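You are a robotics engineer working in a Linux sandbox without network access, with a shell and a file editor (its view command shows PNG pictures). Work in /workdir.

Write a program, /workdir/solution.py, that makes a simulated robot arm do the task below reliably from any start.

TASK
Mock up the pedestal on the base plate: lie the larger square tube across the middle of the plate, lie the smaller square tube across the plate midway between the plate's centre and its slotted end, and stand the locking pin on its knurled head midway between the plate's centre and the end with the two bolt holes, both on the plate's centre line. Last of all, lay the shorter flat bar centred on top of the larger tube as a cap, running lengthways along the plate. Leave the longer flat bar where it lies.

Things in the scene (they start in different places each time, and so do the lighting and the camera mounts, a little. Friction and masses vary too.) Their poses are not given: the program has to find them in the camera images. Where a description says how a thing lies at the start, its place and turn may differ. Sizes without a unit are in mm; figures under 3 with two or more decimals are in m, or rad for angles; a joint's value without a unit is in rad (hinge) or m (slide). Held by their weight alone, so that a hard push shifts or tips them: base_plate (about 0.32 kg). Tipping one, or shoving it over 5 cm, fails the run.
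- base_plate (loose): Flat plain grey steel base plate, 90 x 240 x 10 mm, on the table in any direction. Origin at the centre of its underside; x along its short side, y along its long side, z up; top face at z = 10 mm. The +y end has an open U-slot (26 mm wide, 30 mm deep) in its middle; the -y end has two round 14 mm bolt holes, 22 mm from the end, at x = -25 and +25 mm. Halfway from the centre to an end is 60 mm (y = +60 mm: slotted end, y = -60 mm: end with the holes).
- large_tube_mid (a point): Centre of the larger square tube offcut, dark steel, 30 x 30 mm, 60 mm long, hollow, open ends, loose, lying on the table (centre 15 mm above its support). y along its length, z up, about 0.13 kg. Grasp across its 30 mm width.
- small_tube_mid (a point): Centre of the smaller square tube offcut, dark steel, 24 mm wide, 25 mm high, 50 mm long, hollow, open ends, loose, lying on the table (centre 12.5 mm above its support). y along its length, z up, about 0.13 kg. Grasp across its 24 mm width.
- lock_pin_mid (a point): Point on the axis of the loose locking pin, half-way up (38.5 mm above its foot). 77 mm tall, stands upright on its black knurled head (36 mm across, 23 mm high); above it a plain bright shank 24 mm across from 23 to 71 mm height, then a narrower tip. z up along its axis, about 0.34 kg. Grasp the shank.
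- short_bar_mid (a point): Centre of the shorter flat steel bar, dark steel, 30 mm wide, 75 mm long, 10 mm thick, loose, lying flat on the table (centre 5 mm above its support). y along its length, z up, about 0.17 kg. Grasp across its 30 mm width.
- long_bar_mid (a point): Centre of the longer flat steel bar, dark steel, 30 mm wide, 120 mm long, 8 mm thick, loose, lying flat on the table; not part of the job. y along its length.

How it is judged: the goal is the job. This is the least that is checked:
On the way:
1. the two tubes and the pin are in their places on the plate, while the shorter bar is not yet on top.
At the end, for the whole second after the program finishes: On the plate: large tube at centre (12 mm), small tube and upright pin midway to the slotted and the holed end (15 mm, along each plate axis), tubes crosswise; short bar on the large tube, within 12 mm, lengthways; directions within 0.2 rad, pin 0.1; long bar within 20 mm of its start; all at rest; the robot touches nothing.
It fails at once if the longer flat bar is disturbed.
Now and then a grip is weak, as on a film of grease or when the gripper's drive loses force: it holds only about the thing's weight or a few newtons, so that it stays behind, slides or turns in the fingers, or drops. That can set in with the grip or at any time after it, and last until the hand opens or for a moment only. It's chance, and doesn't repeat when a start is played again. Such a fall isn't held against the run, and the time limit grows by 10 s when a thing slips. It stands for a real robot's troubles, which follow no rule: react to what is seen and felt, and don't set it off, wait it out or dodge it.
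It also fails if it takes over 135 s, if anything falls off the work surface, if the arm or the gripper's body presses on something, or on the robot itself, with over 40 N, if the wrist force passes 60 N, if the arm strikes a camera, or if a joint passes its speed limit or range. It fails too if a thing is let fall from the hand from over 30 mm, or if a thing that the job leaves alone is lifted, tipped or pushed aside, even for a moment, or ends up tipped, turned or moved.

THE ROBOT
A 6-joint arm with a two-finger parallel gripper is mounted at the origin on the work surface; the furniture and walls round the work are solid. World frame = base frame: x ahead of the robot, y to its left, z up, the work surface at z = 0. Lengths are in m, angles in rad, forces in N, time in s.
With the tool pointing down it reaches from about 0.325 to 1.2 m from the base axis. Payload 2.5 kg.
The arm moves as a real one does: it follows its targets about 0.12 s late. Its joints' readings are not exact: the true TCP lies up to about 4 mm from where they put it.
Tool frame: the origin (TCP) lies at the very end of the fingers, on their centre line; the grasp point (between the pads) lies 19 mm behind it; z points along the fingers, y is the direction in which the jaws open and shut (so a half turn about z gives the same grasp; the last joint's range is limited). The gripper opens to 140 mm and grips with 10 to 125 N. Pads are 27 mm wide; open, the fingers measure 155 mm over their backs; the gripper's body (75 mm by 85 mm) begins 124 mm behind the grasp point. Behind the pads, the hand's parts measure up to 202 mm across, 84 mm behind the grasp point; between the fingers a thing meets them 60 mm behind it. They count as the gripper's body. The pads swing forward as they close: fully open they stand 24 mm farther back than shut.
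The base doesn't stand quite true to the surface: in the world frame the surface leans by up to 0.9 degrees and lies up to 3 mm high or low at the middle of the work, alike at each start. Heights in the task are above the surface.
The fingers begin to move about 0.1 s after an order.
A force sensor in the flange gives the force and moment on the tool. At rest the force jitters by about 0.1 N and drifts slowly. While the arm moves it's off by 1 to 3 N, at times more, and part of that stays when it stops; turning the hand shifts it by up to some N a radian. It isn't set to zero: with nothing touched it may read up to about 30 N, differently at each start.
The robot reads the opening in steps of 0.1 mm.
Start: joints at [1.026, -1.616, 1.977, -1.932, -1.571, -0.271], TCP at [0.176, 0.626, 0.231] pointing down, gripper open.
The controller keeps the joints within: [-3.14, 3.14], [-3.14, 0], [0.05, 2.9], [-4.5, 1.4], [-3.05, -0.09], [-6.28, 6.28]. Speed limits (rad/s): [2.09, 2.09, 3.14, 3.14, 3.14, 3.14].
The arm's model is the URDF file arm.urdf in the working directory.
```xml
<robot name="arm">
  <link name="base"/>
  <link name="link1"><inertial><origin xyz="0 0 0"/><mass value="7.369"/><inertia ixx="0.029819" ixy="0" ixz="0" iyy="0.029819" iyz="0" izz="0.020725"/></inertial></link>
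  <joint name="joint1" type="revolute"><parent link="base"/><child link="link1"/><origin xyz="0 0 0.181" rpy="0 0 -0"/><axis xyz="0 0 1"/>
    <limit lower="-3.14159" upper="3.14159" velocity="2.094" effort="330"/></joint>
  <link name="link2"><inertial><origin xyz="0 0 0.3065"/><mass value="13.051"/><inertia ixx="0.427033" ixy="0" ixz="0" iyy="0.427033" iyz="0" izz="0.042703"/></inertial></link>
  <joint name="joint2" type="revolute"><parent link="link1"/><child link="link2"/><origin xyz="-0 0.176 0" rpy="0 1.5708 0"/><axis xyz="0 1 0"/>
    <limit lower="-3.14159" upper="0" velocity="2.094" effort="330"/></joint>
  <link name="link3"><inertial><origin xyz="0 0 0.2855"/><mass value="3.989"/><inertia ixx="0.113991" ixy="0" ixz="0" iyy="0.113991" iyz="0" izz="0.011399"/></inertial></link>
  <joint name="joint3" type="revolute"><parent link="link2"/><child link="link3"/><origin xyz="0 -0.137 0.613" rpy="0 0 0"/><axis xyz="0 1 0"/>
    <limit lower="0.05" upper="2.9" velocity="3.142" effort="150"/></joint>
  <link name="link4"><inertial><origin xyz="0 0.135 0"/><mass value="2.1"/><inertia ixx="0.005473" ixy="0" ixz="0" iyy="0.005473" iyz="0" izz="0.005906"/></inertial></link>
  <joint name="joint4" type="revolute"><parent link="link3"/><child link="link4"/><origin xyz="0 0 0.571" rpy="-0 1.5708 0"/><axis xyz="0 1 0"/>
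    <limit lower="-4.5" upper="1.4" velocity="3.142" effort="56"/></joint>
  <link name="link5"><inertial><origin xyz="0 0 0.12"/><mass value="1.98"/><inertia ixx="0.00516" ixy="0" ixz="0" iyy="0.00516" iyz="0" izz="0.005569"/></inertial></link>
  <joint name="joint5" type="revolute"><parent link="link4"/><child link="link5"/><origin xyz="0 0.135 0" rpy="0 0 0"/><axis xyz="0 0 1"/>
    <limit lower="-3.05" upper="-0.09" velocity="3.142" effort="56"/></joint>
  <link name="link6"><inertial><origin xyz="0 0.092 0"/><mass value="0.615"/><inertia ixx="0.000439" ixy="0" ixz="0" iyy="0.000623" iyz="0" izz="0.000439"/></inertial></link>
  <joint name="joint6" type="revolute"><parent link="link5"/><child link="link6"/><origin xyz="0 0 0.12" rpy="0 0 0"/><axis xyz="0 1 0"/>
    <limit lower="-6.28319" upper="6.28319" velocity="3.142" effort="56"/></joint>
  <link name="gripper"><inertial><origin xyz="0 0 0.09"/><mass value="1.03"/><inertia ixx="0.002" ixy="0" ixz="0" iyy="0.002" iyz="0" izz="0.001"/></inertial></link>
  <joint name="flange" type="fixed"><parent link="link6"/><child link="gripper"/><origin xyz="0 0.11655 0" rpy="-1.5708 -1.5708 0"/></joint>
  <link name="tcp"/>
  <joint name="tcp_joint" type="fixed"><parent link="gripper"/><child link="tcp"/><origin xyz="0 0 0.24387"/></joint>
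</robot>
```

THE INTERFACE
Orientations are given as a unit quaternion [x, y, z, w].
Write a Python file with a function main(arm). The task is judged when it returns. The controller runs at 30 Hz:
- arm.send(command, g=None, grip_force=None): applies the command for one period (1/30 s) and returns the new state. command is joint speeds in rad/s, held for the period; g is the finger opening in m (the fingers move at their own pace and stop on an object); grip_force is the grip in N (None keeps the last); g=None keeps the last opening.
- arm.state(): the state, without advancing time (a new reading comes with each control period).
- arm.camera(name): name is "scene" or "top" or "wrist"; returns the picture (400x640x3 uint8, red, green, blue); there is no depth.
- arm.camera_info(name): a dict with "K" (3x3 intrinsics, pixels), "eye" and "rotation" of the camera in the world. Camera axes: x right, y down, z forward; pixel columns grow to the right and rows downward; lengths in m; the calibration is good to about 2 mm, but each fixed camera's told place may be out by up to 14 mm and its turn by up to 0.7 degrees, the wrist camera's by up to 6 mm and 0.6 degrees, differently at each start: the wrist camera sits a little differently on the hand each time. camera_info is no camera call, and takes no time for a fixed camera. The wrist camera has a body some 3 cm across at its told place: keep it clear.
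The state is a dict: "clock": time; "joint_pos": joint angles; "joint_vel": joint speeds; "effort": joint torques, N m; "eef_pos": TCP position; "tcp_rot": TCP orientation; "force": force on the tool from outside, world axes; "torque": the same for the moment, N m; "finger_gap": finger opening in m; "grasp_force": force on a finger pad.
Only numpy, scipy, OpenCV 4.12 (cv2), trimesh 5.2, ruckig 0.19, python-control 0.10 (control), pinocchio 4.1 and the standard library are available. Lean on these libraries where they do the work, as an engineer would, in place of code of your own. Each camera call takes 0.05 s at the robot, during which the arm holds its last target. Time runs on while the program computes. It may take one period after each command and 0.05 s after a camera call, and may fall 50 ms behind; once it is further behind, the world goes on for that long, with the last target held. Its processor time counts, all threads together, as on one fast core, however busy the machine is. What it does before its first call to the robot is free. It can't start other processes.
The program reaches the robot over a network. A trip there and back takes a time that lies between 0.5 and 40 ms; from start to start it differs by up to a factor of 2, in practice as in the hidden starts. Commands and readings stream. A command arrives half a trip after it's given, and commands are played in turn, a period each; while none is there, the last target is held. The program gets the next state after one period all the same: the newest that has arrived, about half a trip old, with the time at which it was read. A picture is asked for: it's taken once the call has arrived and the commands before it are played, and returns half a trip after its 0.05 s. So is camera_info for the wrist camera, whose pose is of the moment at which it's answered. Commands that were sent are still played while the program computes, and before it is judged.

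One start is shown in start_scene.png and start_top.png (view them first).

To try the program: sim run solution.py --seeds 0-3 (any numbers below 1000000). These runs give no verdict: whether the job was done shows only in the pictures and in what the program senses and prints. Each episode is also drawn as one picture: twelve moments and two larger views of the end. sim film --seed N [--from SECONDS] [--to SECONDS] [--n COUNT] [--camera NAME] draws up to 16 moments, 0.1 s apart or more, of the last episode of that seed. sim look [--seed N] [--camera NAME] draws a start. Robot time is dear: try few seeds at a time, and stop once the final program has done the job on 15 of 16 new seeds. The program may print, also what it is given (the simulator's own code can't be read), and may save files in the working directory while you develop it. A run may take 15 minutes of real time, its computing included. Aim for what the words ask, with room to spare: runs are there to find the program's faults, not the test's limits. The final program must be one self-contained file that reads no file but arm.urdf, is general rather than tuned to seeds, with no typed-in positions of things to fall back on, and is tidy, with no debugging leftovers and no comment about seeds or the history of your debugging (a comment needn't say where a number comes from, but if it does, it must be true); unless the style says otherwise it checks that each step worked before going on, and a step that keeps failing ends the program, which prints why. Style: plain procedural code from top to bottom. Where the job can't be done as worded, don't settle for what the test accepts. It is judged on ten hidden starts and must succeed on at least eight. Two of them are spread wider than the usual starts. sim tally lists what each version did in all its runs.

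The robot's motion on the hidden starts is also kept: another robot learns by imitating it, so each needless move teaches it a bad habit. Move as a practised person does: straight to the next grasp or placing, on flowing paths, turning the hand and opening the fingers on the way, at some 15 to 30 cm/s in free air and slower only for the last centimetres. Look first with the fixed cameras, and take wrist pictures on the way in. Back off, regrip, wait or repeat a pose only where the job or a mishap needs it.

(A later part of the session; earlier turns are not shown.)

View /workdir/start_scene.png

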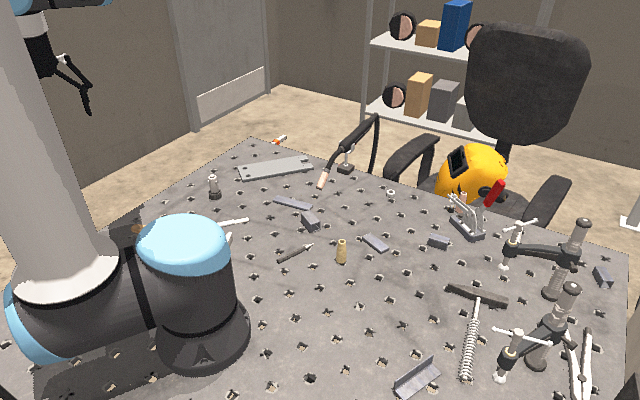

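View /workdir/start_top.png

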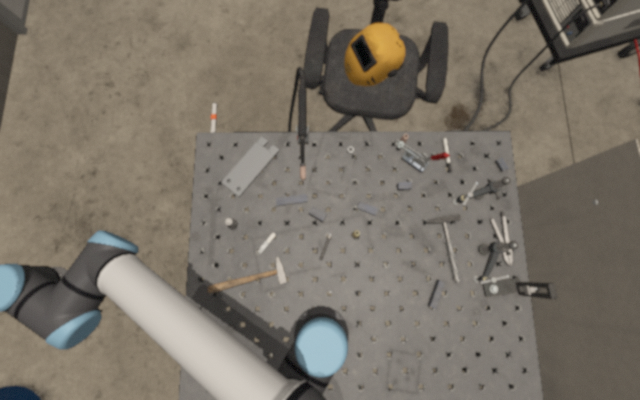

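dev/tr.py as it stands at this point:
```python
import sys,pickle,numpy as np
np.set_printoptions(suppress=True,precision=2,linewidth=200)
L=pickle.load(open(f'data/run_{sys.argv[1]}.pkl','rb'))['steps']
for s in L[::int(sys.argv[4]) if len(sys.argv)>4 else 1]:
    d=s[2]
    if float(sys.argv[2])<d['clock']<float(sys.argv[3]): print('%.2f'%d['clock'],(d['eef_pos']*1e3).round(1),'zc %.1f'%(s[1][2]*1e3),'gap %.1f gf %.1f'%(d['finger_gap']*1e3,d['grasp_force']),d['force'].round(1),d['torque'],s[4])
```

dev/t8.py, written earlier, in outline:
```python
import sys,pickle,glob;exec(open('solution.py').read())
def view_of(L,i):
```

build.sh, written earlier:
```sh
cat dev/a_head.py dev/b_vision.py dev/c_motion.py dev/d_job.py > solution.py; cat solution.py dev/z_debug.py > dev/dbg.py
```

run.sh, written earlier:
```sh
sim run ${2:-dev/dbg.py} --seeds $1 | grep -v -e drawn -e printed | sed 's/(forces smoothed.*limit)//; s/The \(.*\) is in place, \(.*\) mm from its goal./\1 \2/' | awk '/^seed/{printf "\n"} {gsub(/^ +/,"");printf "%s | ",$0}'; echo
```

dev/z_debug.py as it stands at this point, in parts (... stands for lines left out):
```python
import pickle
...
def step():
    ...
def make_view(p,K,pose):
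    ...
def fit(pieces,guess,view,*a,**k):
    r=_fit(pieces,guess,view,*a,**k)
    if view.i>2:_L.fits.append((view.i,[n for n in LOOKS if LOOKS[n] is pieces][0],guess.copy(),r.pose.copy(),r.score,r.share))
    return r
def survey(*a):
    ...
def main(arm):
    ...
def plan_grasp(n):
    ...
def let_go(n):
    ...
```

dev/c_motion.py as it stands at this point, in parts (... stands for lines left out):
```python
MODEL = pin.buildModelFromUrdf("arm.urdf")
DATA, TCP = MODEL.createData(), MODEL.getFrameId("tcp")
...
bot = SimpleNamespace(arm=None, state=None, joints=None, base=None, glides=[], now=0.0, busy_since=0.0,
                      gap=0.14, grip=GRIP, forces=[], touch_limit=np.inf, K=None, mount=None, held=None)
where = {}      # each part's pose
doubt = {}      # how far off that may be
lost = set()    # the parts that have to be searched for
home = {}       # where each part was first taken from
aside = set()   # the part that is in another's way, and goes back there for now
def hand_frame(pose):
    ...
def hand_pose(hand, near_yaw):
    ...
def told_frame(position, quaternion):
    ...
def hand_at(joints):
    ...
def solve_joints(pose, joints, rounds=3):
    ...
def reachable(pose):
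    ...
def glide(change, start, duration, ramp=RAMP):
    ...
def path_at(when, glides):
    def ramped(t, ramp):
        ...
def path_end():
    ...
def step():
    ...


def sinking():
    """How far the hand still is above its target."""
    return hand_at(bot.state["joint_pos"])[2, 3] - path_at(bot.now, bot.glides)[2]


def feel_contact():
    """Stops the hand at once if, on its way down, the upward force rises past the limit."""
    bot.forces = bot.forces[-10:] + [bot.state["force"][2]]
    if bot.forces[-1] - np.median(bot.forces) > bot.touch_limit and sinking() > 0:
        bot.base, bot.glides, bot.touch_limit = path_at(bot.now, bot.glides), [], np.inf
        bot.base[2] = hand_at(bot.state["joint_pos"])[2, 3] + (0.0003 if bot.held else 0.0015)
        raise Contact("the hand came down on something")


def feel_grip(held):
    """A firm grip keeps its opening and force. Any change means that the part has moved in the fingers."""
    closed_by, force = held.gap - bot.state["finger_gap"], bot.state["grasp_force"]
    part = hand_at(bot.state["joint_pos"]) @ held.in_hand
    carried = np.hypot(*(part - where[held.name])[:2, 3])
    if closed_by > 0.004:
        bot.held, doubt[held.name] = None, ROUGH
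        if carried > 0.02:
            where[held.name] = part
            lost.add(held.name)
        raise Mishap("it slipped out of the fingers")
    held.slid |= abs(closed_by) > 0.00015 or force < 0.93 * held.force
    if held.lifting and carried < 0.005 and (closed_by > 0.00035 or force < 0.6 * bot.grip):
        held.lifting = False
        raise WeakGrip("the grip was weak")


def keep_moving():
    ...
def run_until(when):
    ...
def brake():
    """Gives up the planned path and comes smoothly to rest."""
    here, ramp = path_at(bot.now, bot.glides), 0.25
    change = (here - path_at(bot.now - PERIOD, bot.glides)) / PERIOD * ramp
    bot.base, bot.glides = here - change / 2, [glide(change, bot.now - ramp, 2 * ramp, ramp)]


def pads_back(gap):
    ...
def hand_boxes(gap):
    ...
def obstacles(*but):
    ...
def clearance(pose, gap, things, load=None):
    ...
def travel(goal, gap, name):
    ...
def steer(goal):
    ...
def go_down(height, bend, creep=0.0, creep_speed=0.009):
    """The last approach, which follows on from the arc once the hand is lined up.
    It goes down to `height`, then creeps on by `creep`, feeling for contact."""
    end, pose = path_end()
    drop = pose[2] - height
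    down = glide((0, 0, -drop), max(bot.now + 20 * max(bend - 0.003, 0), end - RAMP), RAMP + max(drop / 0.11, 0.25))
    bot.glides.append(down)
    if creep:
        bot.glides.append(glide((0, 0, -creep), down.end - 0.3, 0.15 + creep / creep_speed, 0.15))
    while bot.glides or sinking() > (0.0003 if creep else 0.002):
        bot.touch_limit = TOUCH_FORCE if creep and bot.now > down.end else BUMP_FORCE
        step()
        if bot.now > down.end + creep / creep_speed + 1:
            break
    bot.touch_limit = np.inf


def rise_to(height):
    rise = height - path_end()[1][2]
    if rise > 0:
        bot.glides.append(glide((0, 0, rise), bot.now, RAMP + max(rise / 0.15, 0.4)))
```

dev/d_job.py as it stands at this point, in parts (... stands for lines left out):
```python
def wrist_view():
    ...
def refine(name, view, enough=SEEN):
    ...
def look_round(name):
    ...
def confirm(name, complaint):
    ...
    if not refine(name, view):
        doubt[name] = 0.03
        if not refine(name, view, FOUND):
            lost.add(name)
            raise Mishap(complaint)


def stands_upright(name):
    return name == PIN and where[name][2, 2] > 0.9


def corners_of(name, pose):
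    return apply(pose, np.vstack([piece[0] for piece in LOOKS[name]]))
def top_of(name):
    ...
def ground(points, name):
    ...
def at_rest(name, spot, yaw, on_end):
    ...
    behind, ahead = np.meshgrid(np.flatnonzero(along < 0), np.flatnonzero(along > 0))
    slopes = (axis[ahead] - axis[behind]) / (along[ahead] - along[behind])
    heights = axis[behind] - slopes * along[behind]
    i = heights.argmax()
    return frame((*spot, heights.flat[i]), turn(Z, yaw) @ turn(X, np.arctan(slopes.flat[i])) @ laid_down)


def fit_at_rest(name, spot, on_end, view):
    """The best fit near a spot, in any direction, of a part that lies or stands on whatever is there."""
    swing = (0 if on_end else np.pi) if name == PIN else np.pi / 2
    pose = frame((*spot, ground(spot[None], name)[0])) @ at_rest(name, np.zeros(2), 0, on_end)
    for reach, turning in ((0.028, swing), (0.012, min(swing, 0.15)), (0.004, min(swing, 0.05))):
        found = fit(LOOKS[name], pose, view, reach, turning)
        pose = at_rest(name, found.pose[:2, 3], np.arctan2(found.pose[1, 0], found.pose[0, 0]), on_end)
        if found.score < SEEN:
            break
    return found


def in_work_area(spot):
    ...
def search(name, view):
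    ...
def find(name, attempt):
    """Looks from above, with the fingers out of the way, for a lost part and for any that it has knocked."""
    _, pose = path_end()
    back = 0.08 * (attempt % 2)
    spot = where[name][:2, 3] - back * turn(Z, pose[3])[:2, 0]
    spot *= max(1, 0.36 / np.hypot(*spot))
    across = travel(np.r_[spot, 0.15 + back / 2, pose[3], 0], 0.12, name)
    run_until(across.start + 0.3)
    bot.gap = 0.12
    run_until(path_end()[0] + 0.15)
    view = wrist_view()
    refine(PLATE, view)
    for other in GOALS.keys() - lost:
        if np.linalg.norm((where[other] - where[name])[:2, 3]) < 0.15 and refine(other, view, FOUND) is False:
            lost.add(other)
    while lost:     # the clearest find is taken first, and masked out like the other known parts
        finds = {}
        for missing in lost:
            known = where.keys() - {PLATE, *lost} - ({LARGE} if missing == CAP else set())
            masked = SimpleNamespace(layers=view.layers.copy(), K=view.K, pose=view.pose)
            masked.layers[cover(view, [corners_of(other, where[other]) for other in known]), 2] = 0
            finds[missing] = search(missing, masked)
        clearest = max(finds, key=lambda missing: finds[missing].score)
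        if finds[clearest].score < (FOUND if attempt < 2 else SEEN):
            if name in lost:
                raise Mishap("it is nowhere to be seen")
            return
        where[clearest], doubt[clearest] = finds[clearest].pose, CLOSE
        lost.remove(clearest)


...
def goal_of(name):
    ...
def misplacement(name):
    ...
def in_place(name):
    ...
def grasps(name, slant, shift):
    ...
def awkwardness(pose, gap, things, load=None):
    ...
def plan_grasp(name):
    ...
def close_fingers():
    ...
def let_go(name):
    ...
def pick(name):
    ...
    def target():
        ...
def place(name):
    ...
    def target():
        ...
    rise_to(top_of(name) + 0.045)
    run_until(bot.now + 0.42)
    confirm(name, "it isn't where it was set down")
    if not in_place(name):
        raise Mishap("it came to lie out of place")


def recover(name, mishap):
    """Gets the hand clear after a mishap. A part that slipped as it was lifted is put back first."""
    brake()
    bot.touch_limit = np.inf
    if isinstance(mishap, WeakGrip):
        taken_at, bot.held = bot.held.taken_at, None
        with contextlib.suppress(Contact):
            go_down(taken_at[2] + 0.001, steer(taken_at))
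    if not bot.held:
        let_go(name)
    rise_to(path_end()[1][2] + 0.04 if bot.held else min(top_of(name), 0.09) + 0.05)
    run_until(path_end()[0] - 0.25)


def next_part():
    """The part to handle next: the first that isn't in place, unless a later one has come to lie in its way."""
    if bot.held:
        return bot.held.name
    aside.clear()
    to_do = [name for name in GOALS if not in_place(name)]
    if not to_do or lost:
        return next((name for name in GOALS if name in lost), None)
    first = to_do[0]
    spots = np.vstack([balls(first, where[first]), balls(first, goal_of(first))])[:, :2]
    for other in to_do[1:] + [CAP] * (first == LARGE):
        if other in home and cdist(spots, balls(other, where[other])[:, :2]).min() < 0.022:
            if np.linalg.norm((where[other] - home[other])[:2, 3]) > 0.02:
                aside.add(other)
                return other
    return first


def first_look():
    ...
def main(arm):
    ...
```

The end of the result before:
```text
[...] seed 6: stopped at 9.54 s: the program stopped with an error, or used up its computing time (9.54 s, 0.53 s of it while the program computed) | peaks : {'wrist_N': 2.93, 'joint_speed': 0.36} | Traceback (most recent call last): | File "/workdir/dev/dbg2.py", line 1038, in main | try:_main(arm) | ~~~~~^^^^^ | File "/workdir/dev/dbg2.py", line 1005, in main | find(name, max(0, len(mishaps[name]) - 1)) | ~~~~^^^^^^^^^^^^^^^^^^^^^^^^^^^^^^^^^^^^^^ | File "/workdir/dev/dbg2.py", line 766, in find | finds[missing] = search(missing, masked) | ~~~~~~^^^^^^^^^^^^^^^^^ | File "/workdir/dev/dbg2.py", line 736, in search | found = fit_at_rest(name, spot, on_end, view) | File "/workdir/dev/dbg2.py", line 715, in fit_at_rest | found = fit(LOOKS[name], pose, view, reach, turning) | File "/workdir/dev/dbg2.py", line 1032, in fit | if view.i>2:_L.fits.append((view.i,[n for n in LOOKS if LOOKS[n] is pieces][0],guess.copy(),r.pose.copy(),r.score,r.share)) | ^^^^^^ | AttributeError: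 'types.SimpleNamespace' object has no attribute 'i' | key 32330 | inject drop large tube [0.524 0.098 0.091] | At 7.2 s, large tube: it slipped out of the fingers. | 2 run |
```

```bash
cd /workdir; sed -i 's/if view.i>2:_L.fits.append((view.i,/if len(_L.views)>3:_L.fits.append((len(_L.views)-1,/' dev/z_debug.py; sh dev/build.sh; wc -l dev/[a-d]_*.py; mk(){ (cat dev/dbg.py dev/inj.py; echo "$1") > dev/dbg2.py; }; mk "DROP={SMALL:.8,CAP:.85};TOPPLE=0"; sh dev/run.sh 1,3 dev/dbg2.py;  mk "DROP={LARGE:.7,PIN:.8,CAP:1.0};TOPPLE=0"; sh dev/run.sh 4,6 dev/dbg2.py
```

```text
   92 dev/a_head.py
  274 dev/b_vision.py
  249 dev/c_motion.py
  405 dev/d_job.py
 1020 total

seed 1: ran (130.93 s, 49.7 s of it while the program computed) | peaks : {'wrist_N': 18.29, 'joint_speed': 0.48} | key 32335 | down large tube 0.1  | large tube 0.7 | inject drop small tube [0.556 0.274 0.064] | At 13.0 s, small tube: it slipped out of the fingers. | down small tube -0.0  | small tube 0.4 | down locking pin -0.5  | locking pin 0.3 | inject drop short bar [0.613 0.203 0.143] | At 37.2 s, short bar: it slipped out of the fingers. | plan small tube 7.85 0.048 slant 0.8 0.04 | At 42.9 s, small tube: it isn't where it was seen. | plan large tube 11.48 0.054 slant 0.2 0.12 | At 54.0 s, large tube: it isn't where it was seen. | plan small tube 7.85 0.048 slant 1.15 0.06 | At 60.6 s, small tube: it isn't where it was seen. | plan small tube 18.01 0.048 slant 0.8 0.03 | At 80.2 s, small tube: the fingers closed to 0 mm. | plan large tube 3.76 0.054 slant 0.2 0.08 | At 96.2 s, large tube: the hand came down on something. | plan large tube 4.17 0.054 slant 0.2 0.08 | At 105.7 s, large tube: the hand came down on something. | down small tube 5.4 slid | The small tube is set aside, 0.5 mm from its goal. | plan large tube 4.5 0.054 slant 0.2 0.06 | At 128.3 s, large tube: the fingers closed to 0 mm. | Stopping: the large tube is not in place; the fingers closed to 0 mm | 
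seed 3: ran (55.09 s, 1.94 s of it while the program computed) | peaks : {'wrist_N': 14.65, 'joint_speed': 0.52} | key 33803 | down large tube 0.0  | large tube 0.8 | inject drop small tube [0.473 0.253 0.09 ] | At 13.1 s, small tube: it slipped out of the fingers. | down small tube -0.2  | small tube 0.4 | down locking pin -0.6  | locking pin 1.0 | inject drop short bar [0.493 0.215 0.117] | At 37.3 s, short bar: it slipped out of the fingers. | plan large tube 4.7 0.044 slant 0.2 0.09 | down large tube -0.2  | large tube 0.8 | down short bar -0.0  | short bar 1.9 | The pedestal is done. | 2 run | 

seed 4: stopped at 28.78 s: the force at the wrist passed 60 N (28.78 s, 1.98 s of it while the program computed) | peaks : {'wrist_N': 68.01, 'joint_speed': 0.37} | key 33235 | inject drop large tube [0.587 0.096 0.116] | At 8.3 s, large tube: it slipped out of the fingers. | down large tube -0.0  | large tube 1.0 | down small tube -0.3  | small tube 0.4 | At 28.3 s, locking pin: the grip was weak. | 
seed 6: ran (45.58 s, 1.23 s of it while the program computed) | peaks : {'wrist_N': 32.38, 'joint_speed': 0.43} | key 32330 | inject drop large tube [0.524 0.098 0.091] | At 7.3 s, large tube: it slipped out of the fingers. | down large tube -0.0  | large tube 0.7 | down small tube -0.3  | small tube 1.4 | inject drop locking pin [0.501 0.195 0.089] | down locking pin 28.9 slid | locking pin 6.7 | At 31.1 s, short bar: it slipped out of the fingers. | inject drop short bar [0.48  0.041 0.001] | At 33.8 s, short bar: the grip was weak. | At 36.9 s, short bar: it slipped out of the fingers. | down short bar -0.1  | short bar 0.3 | The pedestal is done. | 2 run |
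```

```bash
cd /workdir; python3 dev/tr.py 33235 27.7 29; python3 dev/tr.py 32330 22.3 25 2 | head -40;  python3 dev/tr.py 32330 30.4 31.2; python3 - <<'E'
import pickle,cv2,numpy as np
V=pickle.load(open('data/run_32335.pkl','rb'))['views'];V=[v for v in V if v[3]>36][:9]
cv2.imwrite('data/m.png',np.vstack([np.hstack([v[0][...,::-1] for v in V[i:i+3]]) for i in (0,3,6)]))
E
```

View /workdir/data/m.png

```text
27.73 [418.6 255.4  25.4] zc 27.8 gap 25.7 gf 0.0 [-11.2   0.6  -2.6] [ 0.07  0.33 -0.12] None
27.76 [418.8 255.4  25.5] zc 27.8 gap 23.7 gf 16.4 [-11.2   0.7  -2.1] [ 0.1   0.25 -0.12] None
27.79 [418.8 255.4  25.5] zc 27.8 gap 23.7 gf 16.5 [-10.8   0.7  -1.6] [ 0.01  0.22 -0.12] None
27.82 [418.8 255.4  25.5] zc 27.8 gap 23.7 gf 16.5 [-11.    0.7  -1.3] [ 0.    0.25 -0.12] locking pin
27.86 [418.8 255.4  25.5] zc 28.0 gap 23.7 gf 16.5 [-10.9   0.9  -1.9] [ 0.    0.24 -0.12] locking pin
27.89 [418.7 255.4  25.5] zc 28.5 gap 23.7 gf 16.3 [-10.7   0.9  -2.8] [ 0.02  0.14 -0.11] locking pin
27.93 [418.7 255.4  25.6] zc 29.5 gap 23.7 gf 16.1 [-10.8   1.   -5.2] [ 0.06  0.26 -0.11] locking pin
27.96 [418.5 255.3  25.7] zc 30.9 gap 23.7 gf 16.1 [-11.2   0.8  -5.5] [ 0.03  0.29 -0.11] locking pin
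27.99 [418.4 255.3  26.2] zc 32.9 gap 23.7 gf 15.9 [-11.7   0.6  -5.8] [ 0.04  0.29 -0.12] locking pin
28.02 [418.3 255.3  27. ] zc 35.5 gap 23.7 gf 15.6 [-11.3   0.9  -6.5] [ 0.04  0.28 -0.12] locking pin
28.06 [418.3 255.3  28.3] zc 38.6 gap 23.6 gf 15.6 [-11.4   1.4  -6.9] [ 0.05  0.29 -0.12] locking pin
28.09 [418.2 255.3  30.1] zc 42.3 gap 23.6 gf 15.6 [-11.    1.6  -6.7] [ 0.03  0.3  -0.12] locking pin
28.12 [418.2 255.4  32.4] zc 46.4 gap 23.6 gf 15.6 [-10.6   1.4  -6.6] [ 0.05  0.29 -0.12] locking pin
28.16 [418.2 255.4  35.2] zc 50.8 gap 23.5 gf 15.6 [-11.5   1.1  -7.3] [ 0.05  0.31 -0.13] locking pin
28.19 [418.2 255.4  38.5] zc 55.4 gap 23.5 gf 15.6 [-11.8   1.8  -6.9] [ 0.04  0.31 -0.11] locking pin
28.23 [418.3 255.5  42.3] zc 60.0 gap 23.4 gf 15.6 [-12.2   0.9  -6.5] [ 0.03  0.33 -0.12] locking pin
28.26 [418.5 255.6  46.4] zc 64.6 gap 23.3 gf 15.6 [-12.    0.5  -6.4] [-0.02  0.38 -0.12] locking pin
28.29 [418.9 256.   50.7] zc 69.1 gap 23.2 gf 15.6 [-11.9  -0.7  -5.9] [-0.05  0.45 -0.12] None
28.32 [419.8 256.6  55.1] zc 73.2 gap 23.0 gf 15.6 [-12.   -1.5  -5.6] [-0.02  0.47 -0.13] None
28.36 [420.9 257.3  59.6] zc 76.6 gap 22.8 gf 15.6 [-11.5  -0.8  -5.8] [ 0.01  0.43 -0.11] None
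28.39 [422.1 258.1  64. ] zc 79.1 gap 22.5 gf 15.6 [-10.8   0.5  -4.9] [ 0.05  0.39 -0.13] None
28.43 [423.2 258.8  68. ] zc 80.8 gap 21.6 gf 15.3 [-9.8  1.8 -4.3] [ 0.06  0.34 -0.12] None
28.46 [424.  259.2  71.6] zc 81.5 gap 11.3 gf 19.2 [-9.9  1.9 -5.1] [ 0.18  0.23 -0.12] None
28.49 [424.3 259.4  74.4] zc 81.4 gap 7.8 gf 0.3 [-10.7   0.6  -2.6] [ 0.04  0.22 -0.12] None
28.52 [424.2 259.2  76.5] zc 80.8 gap 0.8 gf 0.0 [-10.8   1.1  -2.8] [ 0.12  0.22 -0.11] None
28.56 [423.6 258.9  77.7] zc 79.8 gap 0.1 gf 0.0 [-10.6   1.4  -2.2] [ 0.12  0.27 -0.12] None
28.59 [422.7 258.3  78.2] zc 78.4 gap 0.0 gf 0.0 [-10.9   1.8  -2.8] [ 0.09  0.31 -0.12] None
28.62 [421.8 257.7  78. ] zc 76.5 gap 0.0 gf 0.0 [-11.    1.2  -2.4] [ 0.08  0.35 -0.13] None
28.66 [420.8 257.2  77.3] zc 74.2 gap 0.0 gf 0.0 [-11.4   0.8  -1.7] [ 0.07  0.36 -0.13] None
28.69 [420.1 256.7  76.1] zc 71.4 gap 0.0 gf 0.0 [-11.6   0.2  -1.7] [ 0.07  0.38 -0.13] None
28.73 [419.5 256.4  74.5] zc 68.3 gap 0.0 gf 0.0 [-11.2   0.2  -1.6] [ 0.06  0.36 -0.12] None
28.76 [420.3 256.4  73.3] zc 77.1 gap 0.0 gf 39.0 [-24.6  -0.9  74.4] [-0.64  4.92 -0.12] None
28.76 [420.3 256.4  73.3] zc 77.1 gap 0.0 gf 39.0 [-24.6  -0.9  74.4] [-0.64  4.92 -0.12] None
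22.33 [608.  233.  127.2] zc 112.2 gap 24.3 gf 16.0 [-7.3  9.3  0.8] [ 0.48  0.23 -0.28] small tube
22.45 [606.6 242.7 110.9] zc 101.5 gap 24.3 gf 16.0 [-5.2  9.  -2.4] [ 0.38  0.25 -0.27] small tube
22.52 [606.5 244.3 104.2] zc 90.8 gap 24.3 gf 16.0 [-4.1  8.8  2.3] [ 0.3   0.19 -0.29] small tube
22.58 [606.7 244.8  95.7] zc 80.2 gap 24.3 gf 16.0 [-4.1  7.5  1.1] [ 0.26  0.21 -0.29] small tube
22.65 [606.7 244.9  85.7] zc 69.5 gap 24.3 gf 16.0 [-5.2  9.   0.5] [ 0.24  0.19 -0.28] small tube
22.72 [606.9 244.9  75.2] zc 58.9 gap 24.3 gf 16.0 [-4.6  8.9  0.4] [ 0.23  0.22 -0.29] small tube
22.78 [607.  244.8  64.6] zc 48.6 gap 24.3 gf 16.0 [-3.4  7.7  1.6] [ 0.22  0.21 -0.29] small tube
22.85 [607.1 244.7  54.1] zc 39.5 gap 24.3 gf 16.0 [-3.7  7.8 -0.2] [ 0.23  0.19 -0.29] small tube
22.92 [607.1 244.6  44.3] zc 31.9 gap 24.3 gf 16.0 [-4.2  8.3  0.4] [ 0.22  0.2  -0.27] small tube
22.98 [607.1 244.5  35.7] zc 26.1 gap 24.3 gf 16.0 [-4.4  8.8  0.7] [ 0.23  0.22 -0.29] small tube
23.05 [607.  244.4  28.7] zc 21.9 gap 24.3 gf 16.0 [-5.   7.4  0.6] [ 0.22  0.21 -0.28] small tube
23.12 [606.9 244.4  23.2] zc 18.9 gap 24.3 gf 16.0 [-5.   7.7 -0.2] [ 0.22  0.21 -0.28] small tube
23.18 [606.9 244.4  19.2] zc 16.4 gap 24.3 gf 16.0 [-4.7  6.9  0.2] [ 0.22  0.21 -0.27] small tube
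23.25 [607.  244.3  16.2] zc 14.8 gap 24.3 gf 16.0 [-4.3  7.3  0.4] [ 0.22  0.23 -0.27] small tube
23.32 [607.  244.3  14. ] zc 14.0 gap 24.3 gf 16.0 [-4.5  7.3  0.4] [ 0.22  0.21 -0.28] small tube
23.38 [607.  244.3  12.5] zc 13.4 gap 24.3 gf 16.0 [-4.7  7.4  0.6] [ 0.22  0.22 -0.28] small tube
23.45 [607.  244.3  11.6] zc 12.8 gap 24.3 gf 16.0 [-4.5  7.4  0.9] [ 0.23  0.22 -0.28] small tube
23.52 [607.4 244.3  11.2] zc 13.8 gap 24.3 gf 17.0 [-5.9  7.3 11. ] [ 0.05  0.61 -0.3 ] None
23.58 [607.6 244.3  11.4] zc 13.8 gap 24.3 gf 16.3 [-3.9  7.3  3.7] [ 0.15  0.   -0.27] None
23.65 [607.3 244.3  11.5] zc 13.8 gap 36.8 gf 0.0 [-4.3  7.2  2. ] [ 0.23  0.22 -0.28] None
23.72 [607.2 244.3  11.6] zc 14.6 gap 38.0 gf 0.0 [-4.6  7.3  1.9] [ 0.21  0.2  -0.28] None
23.78 [607.1 244.3  12. ] zc 17.2 gap 38.0 gf 0.0 [-4.4  7.4  1.5] [ 0.22  0.19 -0.29] None
23.85 [607.1 244.3  13.5] zc 22.2 gap 38.0 gf 0.0 [-4.5  7.6  0.9] [ 0.23  0.18 -0.28] None
23.92 [607.  244.4  16.8] zc 29.6 gap 38.0 gf 0.0 [-4.5  7.7  0.1] [ 0.22  0.17 -0.27] None
23.98 [606.9 244.4  22.4] zc 38.8 gap 38.0 gf 0.0 [-3.4  8.  -0.2] [ 0.23  0.18 -0.29] None
24.05 [607.  244.5  30.1] zc 48.8 gap 38.0 gf 0.0 [-3.2  7.5 -0.2] [ 0.23  0.18 -0.28] None
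24.17 [607.5 244.7  43.9] zc 58.6 gap 38.0 gf 0.0 [-4.3  7.2  1. ] [ 0.24  0.14 -0.3 ] None
24.23 [607.1 244.7  50.5] zc 67.2 gap 38.0 gf 0.0 [-5.   7.2 -0.5] [ 0.23  0.19 -0.28] None
24.30 [607.1 244.7  58.6] zc 74.0 gap 38.0 gf 0.0 [-3.6  7.2  1.8] [ 0.23  0.16 -0.29] None
24.37 [607.1 244.9  66.4] zc 79.8 gap 38.0 gf 0.0 [-3.4  7.6  1.9] [ 0.21  0.11 -0.27] None
24.43 [605.7 245.5  73. ] zc 85.5 gap 38.0 gf 0.0 [-3.3  7.3  0.8] [ 0.18  0.04 -0.28] None
24.50 [601.6 246.9  79. ] zc 92.0 gap 38.0 gf 0.0 [-2.7  6.7  0.7] [ 0.17 -0.03 -0.29] None
24.57 [593.8 249.6  85.2] zc 99.9 gap 38.0 gf 0.0 [-2.1  6.8  1.9] [ 0.15 -0.05 -0.28] None
24.63 [582.2 253.5  92.1] zc 108.2 gap 47.6 gf 0.0 [-3.4  9.6  1.9] [ 0.17 -0.01 -0.28] None
24.70 [567.7 258.6  99.9] zc 115.3 gap 48.0 gf 0.0 [-4.6  6.6  0.5] [ 0.2   0.07 -0.29] None
24.77 [551.6 264.2 107.5] zc 120.4 gap 48.0 gf 0.0 [-5.6  6.6  1.7] [ 0.21  0.13 -0.29] None
24.83 [534.9 270.1 113.9] zc 123.1 gap 48.0 gf 0.0 [-4.1  7.4  1.5] [ 0.23  0.14 -0.28] None
24.90 [518.  275.9 118.2] zc 124.0 gap 48.0 gf 0.0 [-1.8  8.1  2.1] [ 0.25  0.15 -0.31] None
24.97 [500.9 281.7 120.5] zc 124.0 gap 48.0 gf 0.0 [-2.   6.9  1.8] [ 0.23  0.16 -0.29] None
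30.43 [472.7  34.5   4.2] zc 1.4 gap 54.0 gf 0.0 [-5.3  7.5  1.4] [ 0.25  0.2  -0.3 ] None
30.47 [472.7  34.5   3. ] zc 1.3 gap 54.0 gf 0.0 [-4.7  7.7  2. ] [ 0.24  0.21 -0.3 ] None
30.50 [472.7  34.5   2.2] zc 1.3 gap 54.0 gf 0.0 [-4.2  7.   1.5] [ 0.24  0.21 -0.28] None
30.53 [472.7  34.5   1.6] zc 1.3 gap 54.0 gf 0.0 [-4.1  7.3  1.6] [ 0.25  0.21 -0.29] None
30.57 [472.7  34.5   1.3] zc 1.3 gap 54.0 gf 0.0 [-4.3  7.5  1.8] [ 0.24  0.22 -0.29] None
30.60 [472.8  34.5   1.1] zc 1.3 gap 54.0 gf 0.0 [-4.6  7.6  1.7] [ 0.23  0.2  -0.3 ] None
30.63 [472.8  34.5   1. ] zc 1.3 gap 48.1 gf 0.0 [-4.5  7.3  1.8] [ 0.24  0.21 -0.29] None
30.67 [472.8  34.5   1. ] zc 1.3 gap 40.0 gf 0.0 [-4.4  7.7  1.7] [ 0.23  0.21 -0.28] None
30.70 [472.8  34.5   1. ] zc 1.3 gap 31.7 gf 0.0 [-4.3  7.7  1.8] [ 0.23  0.21 -0.28] None
30.73 [473.1  34.4   1.1] zc 1.3 gap 28.9 gf 17.0 [-3.2  7.6  0.6] [ 0.23  0.07 -0.29] None
30.77 [473.   34.4   1.1] zc 1.3 gap 28.9 gf 17.4 [-3.9  7.3  4.5] [ 0.19  0.06 -0.27] None
30.80 [473.   34.4   1.1] zc 1.3 gap 28.9 gf 17.3 [-4.2  7.7  3.9] [ 0.27  0.25 -0.28] short bar
30.83 [473.   34.4   1.1] zc 1.5 gap 28.9 gf 17.3 [-4.1  7.6  3.8] [ 0.24  0.19 -0.28] short bar
30.87 [473.   34.4   1.1] zc 2.1 gap 28.9 gf 17.2 [-3.8  7.5  2.3] [ 0.2   0.08 -0.29] short bar
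30.90 [472.9  34.4   1.1] zc 3.0 gap 28.9 gf 17.0 [-4.2  7.2  0.1] [ 0.23  0.21 -0.29] short bar
30.93 [472.8  34.5   1.3] zc 4.5 gap 28.9 gf 17.0 [-4.1  7.6  0.4] [ 0.23  0.2  -0.28] short bar
30.97 [472.7  34.5   1.8] zc 6.5 gap 28.9 gf 16.8 [-4.3  7.3  0. ] [ 0.24  0.19 -0.29] short bar
31.00 [472.7  34.5   2.6] zc 9.0 gap 28.9 gf 16.4 [-4.   7.5 -0.8] [ 0.24  0.18 -0.3 ] short bar
31.03 [472.6  34.6   3.9] zc 12.2 gap 28.9 gf 15.8 [-3.9  7.4 -0.6] [ 0.25  0.18 -0.28] short bar
31.07 [472.6  34.6   5.7] zc 15.8 gap 28.8 gf 15.7 [-4.   7.4 -0.6] [ 0.25  0.16 -0.29] short bar
31.10 [472.5  34.6   8. ] zc 19.9 gap 28.6 gf 15.6 [-4.1  7.  -1. ] [ 0.27  0.15 -0.29] short bar
31.13 [472.5  34.6  10.9] zc 24.3 gap 22.0 gf 0.0 [-3.9  7.1 -0.5] [ 0.39  0.11 -0.3 ] None
31.17 [472.6  34.6  14.2] zc 28.7 gap 8.4 gf 0.0 [-3.3  7.2 -0.9] [ 0.24  0.18 -0.29] None
```

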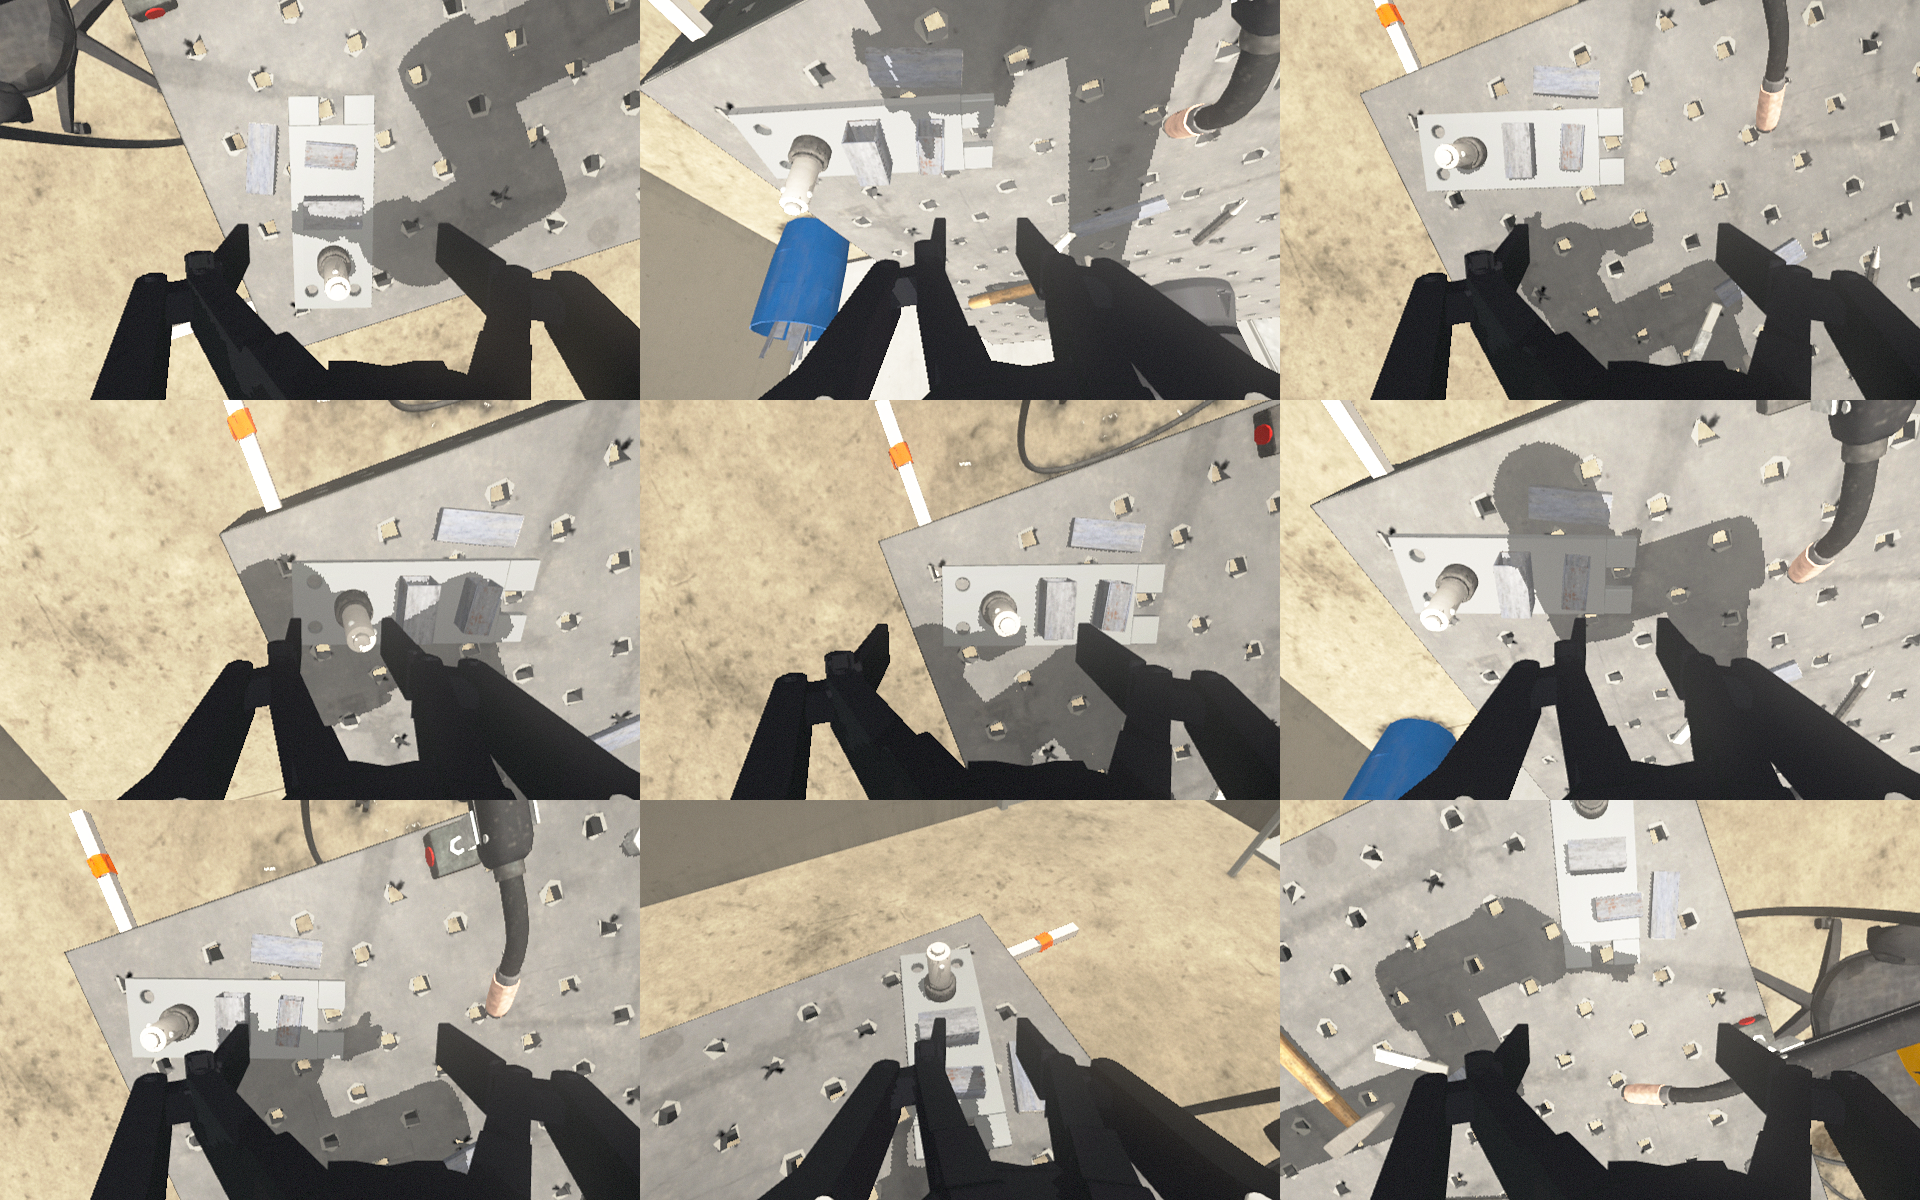

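```bash
cd /workdir; cat > dev/t10.py <<'E'
import sys;sys.path.insert(0,'dev')
from t8 import *
L=pickle.load(open(f'data/run_{sys.argv[1]}.pkl','rb'))
for i,v in enumerate(L['views']):
    F=[f for f in L['fits'] if f[0]==i]
    if len(F)<9 or v[3]>float(sys.argv[2]): continue
    V=view_of(L,i);print('view',i,v[3],len(F))
    for f in F[:4]: print('   first',f[1],f[3][:3,3]*1e3,round(f[4],2),round(f[5],2))
    for n in GOALS:
        seen=[]
        for f in sorted([f for f in F if f[1]==n],key=lambda f:-f[4]):
            if all(np.linalg.norm(f[3][:3,3]-s)>.008 for s in seen) and len(seen)<5 and in_work_area(f[3][:2,3]):
                seen.append(f[3][:3,3]);print('  ',n,f[3][:3,3]*1e3,'up %.2f'%f[3][2,2],'s %.2f v %.2f'%f[4:6],'like %.2f'%(likeness(n,f[3],V) if n!=PIN else 0))
E
python3 dev/t10.py 32335 62; python3 dev/t10.py 33803 62
```

```text
view 9 15.2833 28
   first base plate [627.08 331.19   5.  ] 0.43 0.96
   first large tube [627.76 330.78  25.  ] 0.42 1.0
   first small tube [582.31 276.17  22.5 ] 0.23 1.0
   first small tube [586.53 265.29  35.  ] 0.24 1.0
   large tube [627.76 330.78  25.  ] up 1.00 s 0.42 v 1.00 like 0.41
   small tube [592.49 233.7   22.5 ] up 1.00 s 0.47 v 1.00 like 0.46
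   small tube [580.89 236.44  12.5 ] up 1.00 s 0.38 v 1.00 like 0.43
   small tube [629.14 234.2   12.5 ] up 1.00 s 0.33 v 1.00 like 0.37
   small tube [606.59 232.98  35.  ] up 0.00 s 0.32 v 1.00 like 0.41
   small tube [630.58 235.91  22.5 ] up 1.00 s 0.32 v 1.00 like 0.37
view 18 39.375 93
   first base plate [629.2 331.6   5. ] 0.49 0.97
   first small tube [614.71 273.28  22.5 ] 0.32 1.0
   first large tube [630.09 331.19  25.  ] 0.38 1.0
   first locking pin [647.54 388.76  48.5 ] 0.58 1.0
   large tube [630.09 331.19  25.  ] up 1.00 s 0.38 v 1.00 like 0.45
   small tube [622.51 224.57  35.  ] up 0.00 s 0.48 v 1.00 like 0.47
   small tube [571.45 240.95  25.  ] up 0.00 s 0.45 v 1.00 like 0.51
   small tube [686.23 263.33  12.5 ] up 1.00 s 0.41 v 1.00 like 0.80
   small tube [686.49 271.78  25.  ] up 0.00 s 0.41 v 1.00 like 0.68
   small tube [669.47 233.01  25.  ] up 0.00 s 0.40 v 1.00 like 0.44
   locking pin [647.54 388.76  48.5 ] up 1.00 s 0.58 v 1.00 like 0.00
   short bar [683.88 253.92   5.  ] up 1.00 s 0.54 v 1.00 like 0.88
   short bar [576.91 263.61  15.  ] up 1.00 s 0.41 v 1.00 like 0.52
   short bar [631.16 245.47  15.  ] up 1.00 s 0.39 v 1.00 like 0.45
   short bar [671.86 369.65  30.68] up 0.92 s 0.31 v 0.76 like 0.33
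   short bar [672.27 367.93  15.  ] up 1.00 s 0.31 v 0.81 like 0.38
view 20 45.4583 291
   first base plate [627.35 330.86   5.  ] 0.53 1.0
   first short bar [681.61 254.21   5.  ] 0.5 1.0
   first large tube [628.75 330.13  25.  ] 0.34 1.0
   first small tube [627.72 234.17  22.5 ] 0.3 1.0
   large tube [668.09 411.83  25.  ] up 1.00 s 0.38 v 0.77 like 0.53
   large tube [646.09 419.19  25.  ] up 1.00 s 0.37 v 0.79 like 0.50
   large tube [626.48 239.58  25.  ] up 1.00 s 0.36 v 1.00 like 0.40
   large tube [627.31 409.58  25.  ] up 1.00 s 0.35 v 0.71 like 0.33
   large tube [676.35 392.81  40.  ] up 0.00 s 0.35 v 0.75 like 0.42
   small tube [620.91 224.18  35.  ] up 0.00 s 0.46 v 1.00 like 0.45
   small tube [570.75 240.95  35.  ] up 0.00 s 0.44 v 1.00 like 0.47
   small tube [618.51 268.81  35.  ] up 0.00 s 0.38 v 1.00 like 0.30
   small tube [571.55 252.31  22.5 ] up 1.00 s 0.37 v 1.00 like 0.49
   small tube [482.75 245.91  12.5 ] up 1.00 s 0.34 v 1.00 like 0.32
   short bar [681.61 254.21   5.  ] up 1.00 s 0.50 v 1.00 like 0.88
view 22 55.9833 76
   first base plate [627.77 330.86   5.  ] 0.45 0.94
   first locking pin [646.99 388.35  48.5 ] 0.66 1.0
   first large tube [675.71 424.22  25.  ] 0.3 1.0
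   first large tube [689.31 419.03  40.  ] 0.31 1.0
   large tube [628.33 330.23  25.  ] up 1.00 s 0.43 v 1.00 like 0.58
   large tube [723.95 466.63  15.  ] up 1.00 s 0.37 v 1.00 like 0.42
   large tube [595.04 465.83  15.  ] up 1.00 s 0.34 v 1.00 like 0.41
   large tube [605.77 273.03  25.  ] up 1.00 s 0.33 v 0.70 like 0.53
   large tube [688.24 419.42  30.  ] up 0.00 s 0.33 v 1.00 like 0.45
   locking pin [646.99 388.35  48.5 ] up 1.00 s 0.66 v 1.00 like 0.00
view 10 15.4 26
   first base plate [500.69 302.86   5.  ] 0.41 0.95
   first large tube [501.31 303.54  25.  ] 0.49 1.0
   first small tube [482.26 374.82  22.5 ] 0.25 1.0
   first small tube [447.63 359.2   35.  ] 0.24 1.0
   large tube [501.31 303.54  25.  ] up 1.00 s 0.49 v 1.00 like 0.71
   small tube [426.02 389.52  25.  ] up 0.00 s 0.56 v 1.00 like 0.58
   small tube [414.54 389.25  22.5 ] up 1.00 s 0.55 v 0.94 like 0.64
   small tube [412.9  388.56  12.5 ] up 1.00 s 0.54 v 0.98 like 0.63
   small tube [430.13 389.94  35.  ] up 0.00 s 0.53 v 1.00 like 0.55
   small tube [451.57 406.16  35.  ] up 0.00 s 0.32 v 1.00 like 0.06
view 21 39.4583 19
   first base plate [502.68 300.46   5.  ] 0.43 1.0
   first large tube [500.56 308.34  25.  ] 0.38 1.0
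   first locking pin [534.17 250.6   48.5 ] 0.52 1.0
   first small tube [472.32 353.4   22.5 ] 0.55 1.0
   large tube [500.56 308.34  25.  ] up 1.00 s 0.38 v 1.00 like 0.63
   small tube [472.32 353.4   22.5 ] up 1.00 s 0.55 v 1.00 like 0.64
   locking pin [534.17 250.6   48.5 ] up 1.00 s 0.52 v 1.00 like 0.00
   short bar [423.54 219.39   5.  ] up 1.00 s 0.53 v 0.84 like 0.89
   short bar [491.27 308.52  45.  ] up 1.00 s 0.36 v 1.00 like 0.60
   short bar [566.2  247.23  15.  ] up 1.00 s 0.34 v 0.71 like 0.30
   short bar [536.66 296.97  15.  ] up 1.00 s 0.28 v 0.88 like 0.49
   short bar [439.41 353.37  40.  ] up 1.00 s 0.26 v 0.88 like 0.11
```

```bash
cd /workdir; python3 - <<'E'
def rep(s,a,b):
    assert s.count(a)==1,(a,s.count(a));return s.replace(a,b)
m=open('dev/c_motion.py').read()
m=rep(m,'''def feel_contact():''','''def halt(back_off=0.0):
    """Gives up the planned path, and stops the hand at the height that it has reached."""
    bot.base, bot.glides, bot.touch_limit = path_at(bot.now, bot.glides), [], np.inf
    bot.base[2] = hand_at(bot.state["joint_pos"])[2, 3] + back_off


def feel_contact():''')
m=rep(m,'''        bot.base, bot.glides, bot.touch_limit = path_at(bot.now, bot.glides), [], np.inf
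        bot.base[2] = hand_at(bot.state["joint_pos"])[2, 3] + (0.0003 if bot.held else 0.0015)
''','''        halt(0.0003 if bot.held else 0.0015)
''')
m=rep(m,'''        bot.held, doubt[held.name] = None, ROUGH
''','''        bot.held, bot.gap, doubt[held.name] = None, SIZE[held.name][0] + 0.014, ROUGH
        if sinking() > 0.002:
            halt(0.002)
''')
m=rep(m,"closed_by > 0.00035","closed_by > 0.00025")
m=rep(m,"        held.lifting = False\n","        held.lifting = False\n        halt(0.002)\n")
m=rep(m,'''    here, ramp = path_at(bot.now, bot.glides), 0.25''','''    here, ramp = path_at(bot.now, bot.glides), 0.25''')
open('dev/c_motion.py','w').write(m)

j=open('dev/d_job.py').read()
a=j.index("def fit_at_rest(");b=j.index("def find(")
j=j[:a]+'''def fit_at_rest(name, pose, on_end, view, reach, swing):
    """Fits a part that lies or stands on whatever is under it."""
    swing *= not (name == PIN and on_end)
    for reach, swing in ((reach, swing), (0.012, min(swing, 0.15)), (0.004, min(swing, 0.05))):
        found = fit(LOOKS[name], pose, view, reach, swing)
        pose = at_rest(name, found.pose[:2, 3], yaw_of(found.pose), on_end)
        if found.score < 0.25:
            break
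    found.score *= found.share > 0.6
    return found


def in_work_area(spot):
    return all(low < value < high for value, (low, high) in zip(spot, WORK_AREA))


def search(name, view):
    """Looks for a part in any posture, outwards from where it last was. Returns the best fit."""
    last, upright = where[name], stands_upright(name)
    best = fit_at_rest(name, at_rest(name, last[:2, 3], yaw_of(last), upright), upright, view, CLOSE, 0.3)
    best.score += 0.07 * (np.linalg.norm((best.pose - last)[:3, 3]) < 0.006)      # likeliest, it hasn't moved
    best_distance = 0
    offsets = sorted(itertools.product(np.arange(-3, 4) * 0.05, repeat=2), key=np.linalg.norm)
    for offset, on_end in itertools.product(offsets, [False] if name == CAP else [False, True]):
        spot, distance = last[:2, 3] + offset, np.linalg.norm(offset)
        if best.score > CERTAIN and distance > best_distance + 0.025:
            break
        if not in_work_area(spot):
            continue
        level = frame((*spot, ground(spot[None], name)[0])) @ at_rest(name, np.zeros(2), 0, on_end)
        found = fit_at_rest(name, level, on_end, view, 0.028, np.pi if name == PIN else np.pi / 2)
        found.score -= 0.06 * (on_end and name != PIN)      # a tube seldom lands on its end
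        position = found.pose[:3, 3]
        free = np.min(np.linalg.norm(EQUIPMENT_BALLS[:, :3] - position, axis=1) - EQUIPMENT_BALLS[:, 3]) > 0.01
        if (found.score > best.score and free and in_work_area(position)
                and (name == PIN or likeness(name, found.pose, view) > 0.35)):
            best, best_distance = found, distance
    return best


def without_known_parts(view, missing):
    """The view with the known parts and the plate's edges masked out, lest they be taken for the missing part."""
    known = where.keys() - {PLATE, *lost} - ({LARGE} if missing == CAP else set())
    mask = cover(view, [corners_of(other, where[other]) for other in known]).astype(np.uint8)
    prongs = box((-0.045, 0.090, 0.005), (0.045, 0.120, 0.005))
    for vertices in (LOOKS[PLATE][0][0], LOOKS[PLATE][1][0], prongs):
        pixels = project(view, apply(where[PLATE], vertices))
        cv2.polylines(mask, [cv2.convexHull(np.round(pixels).astype(np.int32))], True, 1, 2)
    layers = view.layers.copy()
    layers[mask > 0, 2] = 0
    return SimpleNamespace(layers=layers, K=view.K, pose=view.pose)


'''+j[b:]
a=j.index("        finds = {}\n");b=j.index("        clearest = ")
j=j[:a]+"        finds = {missing: search(missing, without_known_parts(view, missing)) for missing in lost}\n"+j[b:]
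j=rep(j,"def stands_upright(name):",'''def yaw_of(pose):
    return np.arctan2(pose[1, 0], pose[0, 0])


def stands_upright(name):''')
a=j.index("def recover(");b=j.index("def next_part")
j=j[:a]+'''def recover(name, mishap):
    """Gets the hand clear after a mishap. A part that slipped as it was lifted is put back first."""
    if isinstance(mishap, WeakGrip):
        with contextlib.suppress(Mishap):
            taken_at = bot.held.taken_at
            steer(taken_at)
            go_down(bot.base[2], 0, max(bot.base[2] - taken_at[2], 0.001), 0.03)
        bot.held = None
    brake()
    bot.touch_limit = np.inf
    if not bot.held:
        let_go(name)
    rise_to(path_end()[1][2] + 0.04 if bot.held else min(top_of(name), 0.09) + 0.05)
    run_until(path_end()[0] - 0.25)


'''+j[b:]
open('dev/d_job.py','w').write(j)
m=open('dev/c_motion.py').read()
a=m.index("    end, pose = path_end()\n    drop");b=m.index("def rise_to")
m=m[:a]+'''    end, pose = path_end()
    drop, down_by = pose[2] - height, max(end, bot.now + 20 * max(bend - 0.003, 0))
    if abs(drop) > 0.001:
        start = max(bot.now + 20 * max(bend - 0.003, 0), end - RAMP)
        bot.glides.append(glide((0, 0, -drop), start, RAMP + max(drop / 0.11, 0.25)))
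        down_by = bot.glides[-1].end
    if creep:
        bot.glides.append(glide((0, 0, -creep), max(bot.now, down_by - 0.3), 0.15 + creep / creep_speed, 0.15))
    give_up = path_end()[0] + 0.5
    while bot.now < give_up and (bot.glides or sinking() > (0.0003 if creep else 0.002)):
        bot.touch_limit = TOUCH_FORCE if creep and bot.now > down_by else BUMP_FORCE
        step()
    bot.touch_limit = np.inf


'''+m[b:]
m=rep(m,'''    drop, down_by = pose[2] - height, max(end, bot.now + 20 * max(bend - 0.003, 0))
    if abs(drop) > 0.001:
        start = max(bot.now + 20 * max(bend - 0.003, 0), end - RAMP)
        bot.glides.append(glide((0, 0, -drop), start, RAMP''','''    drop, lined_up = pose[2] - height, bot.now + 20 * max(bend - 0.003, 0)
    down_by = max(end, lined_up)
    if abs(drop) > 0.001:
        bot.glides.append(glide((0, 0, -drop), max(lined_up, end - RAMP), RAMP''')
open('dev/c_motion.py','w').write(m)
E
sh dev/build.sh; mk(){ (cat dev/dbg.py dev/inj.py; echo "$1") > dev/dbg2.py; }; mk "DROP={SMALL:.8,CAP:.85};TOPPLE=0"; sh dev/run.sh 1,9 dev/dbg2.py;  mk "DROP={PIN:.8,CAP:1.1};TOPPLE=0"; sh dev/run.sh 4,10 dev/dbg2.py
```

```text

seed 1: ran (58.48 s, 13.32 s of it while the program computed) | peaks : {'wrist_N': 9.44, 'joint_speed': 0.58} | key 32335 | down large tube 0.0  | large tube 0.4 | At 11.6 s, small tube: the grip was weak. | inject drop small tube [0.557 0.274 0.064] | At 16.4 s, small tube: it slipped out of the fingers. | down locking pin -0.5  | locking pin 0.4 | inject drop short bar [0.612 0.203 0.143] | At 46.5 s, short bar: it slipped out of the fingers. | down short bar -0.1  | short bar 0.3 | The pedestal is done. | 
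seed 9: ran (63.68 s, 4.33 s of it while the program computed) | peaks : {'wrist_N': 16.76, 'joint_speed': 0.53} | key 35133 | down large tube -0.6  | large tube 0.4 | At 14.5 s, small tube: the grip was weak. | inject drop small tube [0.511 0.13  0.066] | At 20.2 s, small tube: it slipped out of the fingers. | plan small tube 7.85 0.048 slant 1.15 0.06 | down small tube 2.7  | At 32.4 s, small tube: it came to lie out of place. | down small tube -0.1  | small tube 0.8 | down locking pin 0.2  | locking pin 1.1 | inject drop short bar [0.587 0.198 0.093] | At 51.3 s, short bar: it slipped out of the fingers. | plan short bar 2.5 0.054 slant 0.2 0.04 | down short bar 1.8  | short bar 2.8 | The pedestal is done. | 2 run | 

seed 4: ran (72.8 s, 10.34 s of it while the program computed) | peaks : {'wrist_N': 35.43, 'joint_speed': 0.46} | key 33235 | down large tube -0.4  | large tube 0.8 | down small tube -0.1  | small tube 0.5 | inject drop locking pin [0.542 0.337 0.088] | down locking pin 28.5 slid | locking pin 5.6 | inject drop short bar [0.607 0.306 0.11 ] | At 29.7 s, short bar: it slipped out of the fingers. | plan short bar 8.94 0.054 slant 0.0 0.14 | At 41.8 s, short bar: the hand came down on something. | plan short bar 3.53 0.054 slant 0.0 0.04 | down short bar 0.6  | The short bar is set aside, 1.4 mm from its goal. | plan large tube 12.35 0.044 slant 0.0 0.13 | At 56.5 s, large tube: the hand came down on something. | plan large tube 12.51 0.054 slant 0.0 0.08 | At 61.0 s, large tube: the hand came down on something. | plan large tube 11.46 0.044 slant 0.0 0.08 | At 64.2 s, large tube: it isn't where it was seen. | plan large tube 11.75 0.044 slant 0.0 0.12 | At 67.3 s, large tube: it isn't where it was seen. | plan large tube 11.97 0.044 slant 0.0 0.09 | At 70.5 s, large tube: it isn't where it was seen. | Stopping: the large tube is not in place; it isn't where it was seen | 
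seed 10: ran (41.41 s, 1.67 s of it while the program computed) | peaks : {'wrist_N': 22.71, 'joint_speed': 0.52} | key 35625 | down large tube -0.0  | large tube 0.7 | down small tube -0.0  | small tube 0.4 | inject drop locking pin [0.504 0.154 0.114] | At 19.0 s, locking pin: it slipped out of the fingers. | plan locking pin 12.2 0.048 slant 1.15 0.2 | down locking pin 2.8 slid | locking pin 1.9 | inject drop short bar [0.56  0.219 0.068] | down short bar 2.4 slid | short bar 2.4 | The pedestal is done. | 2 run |
```

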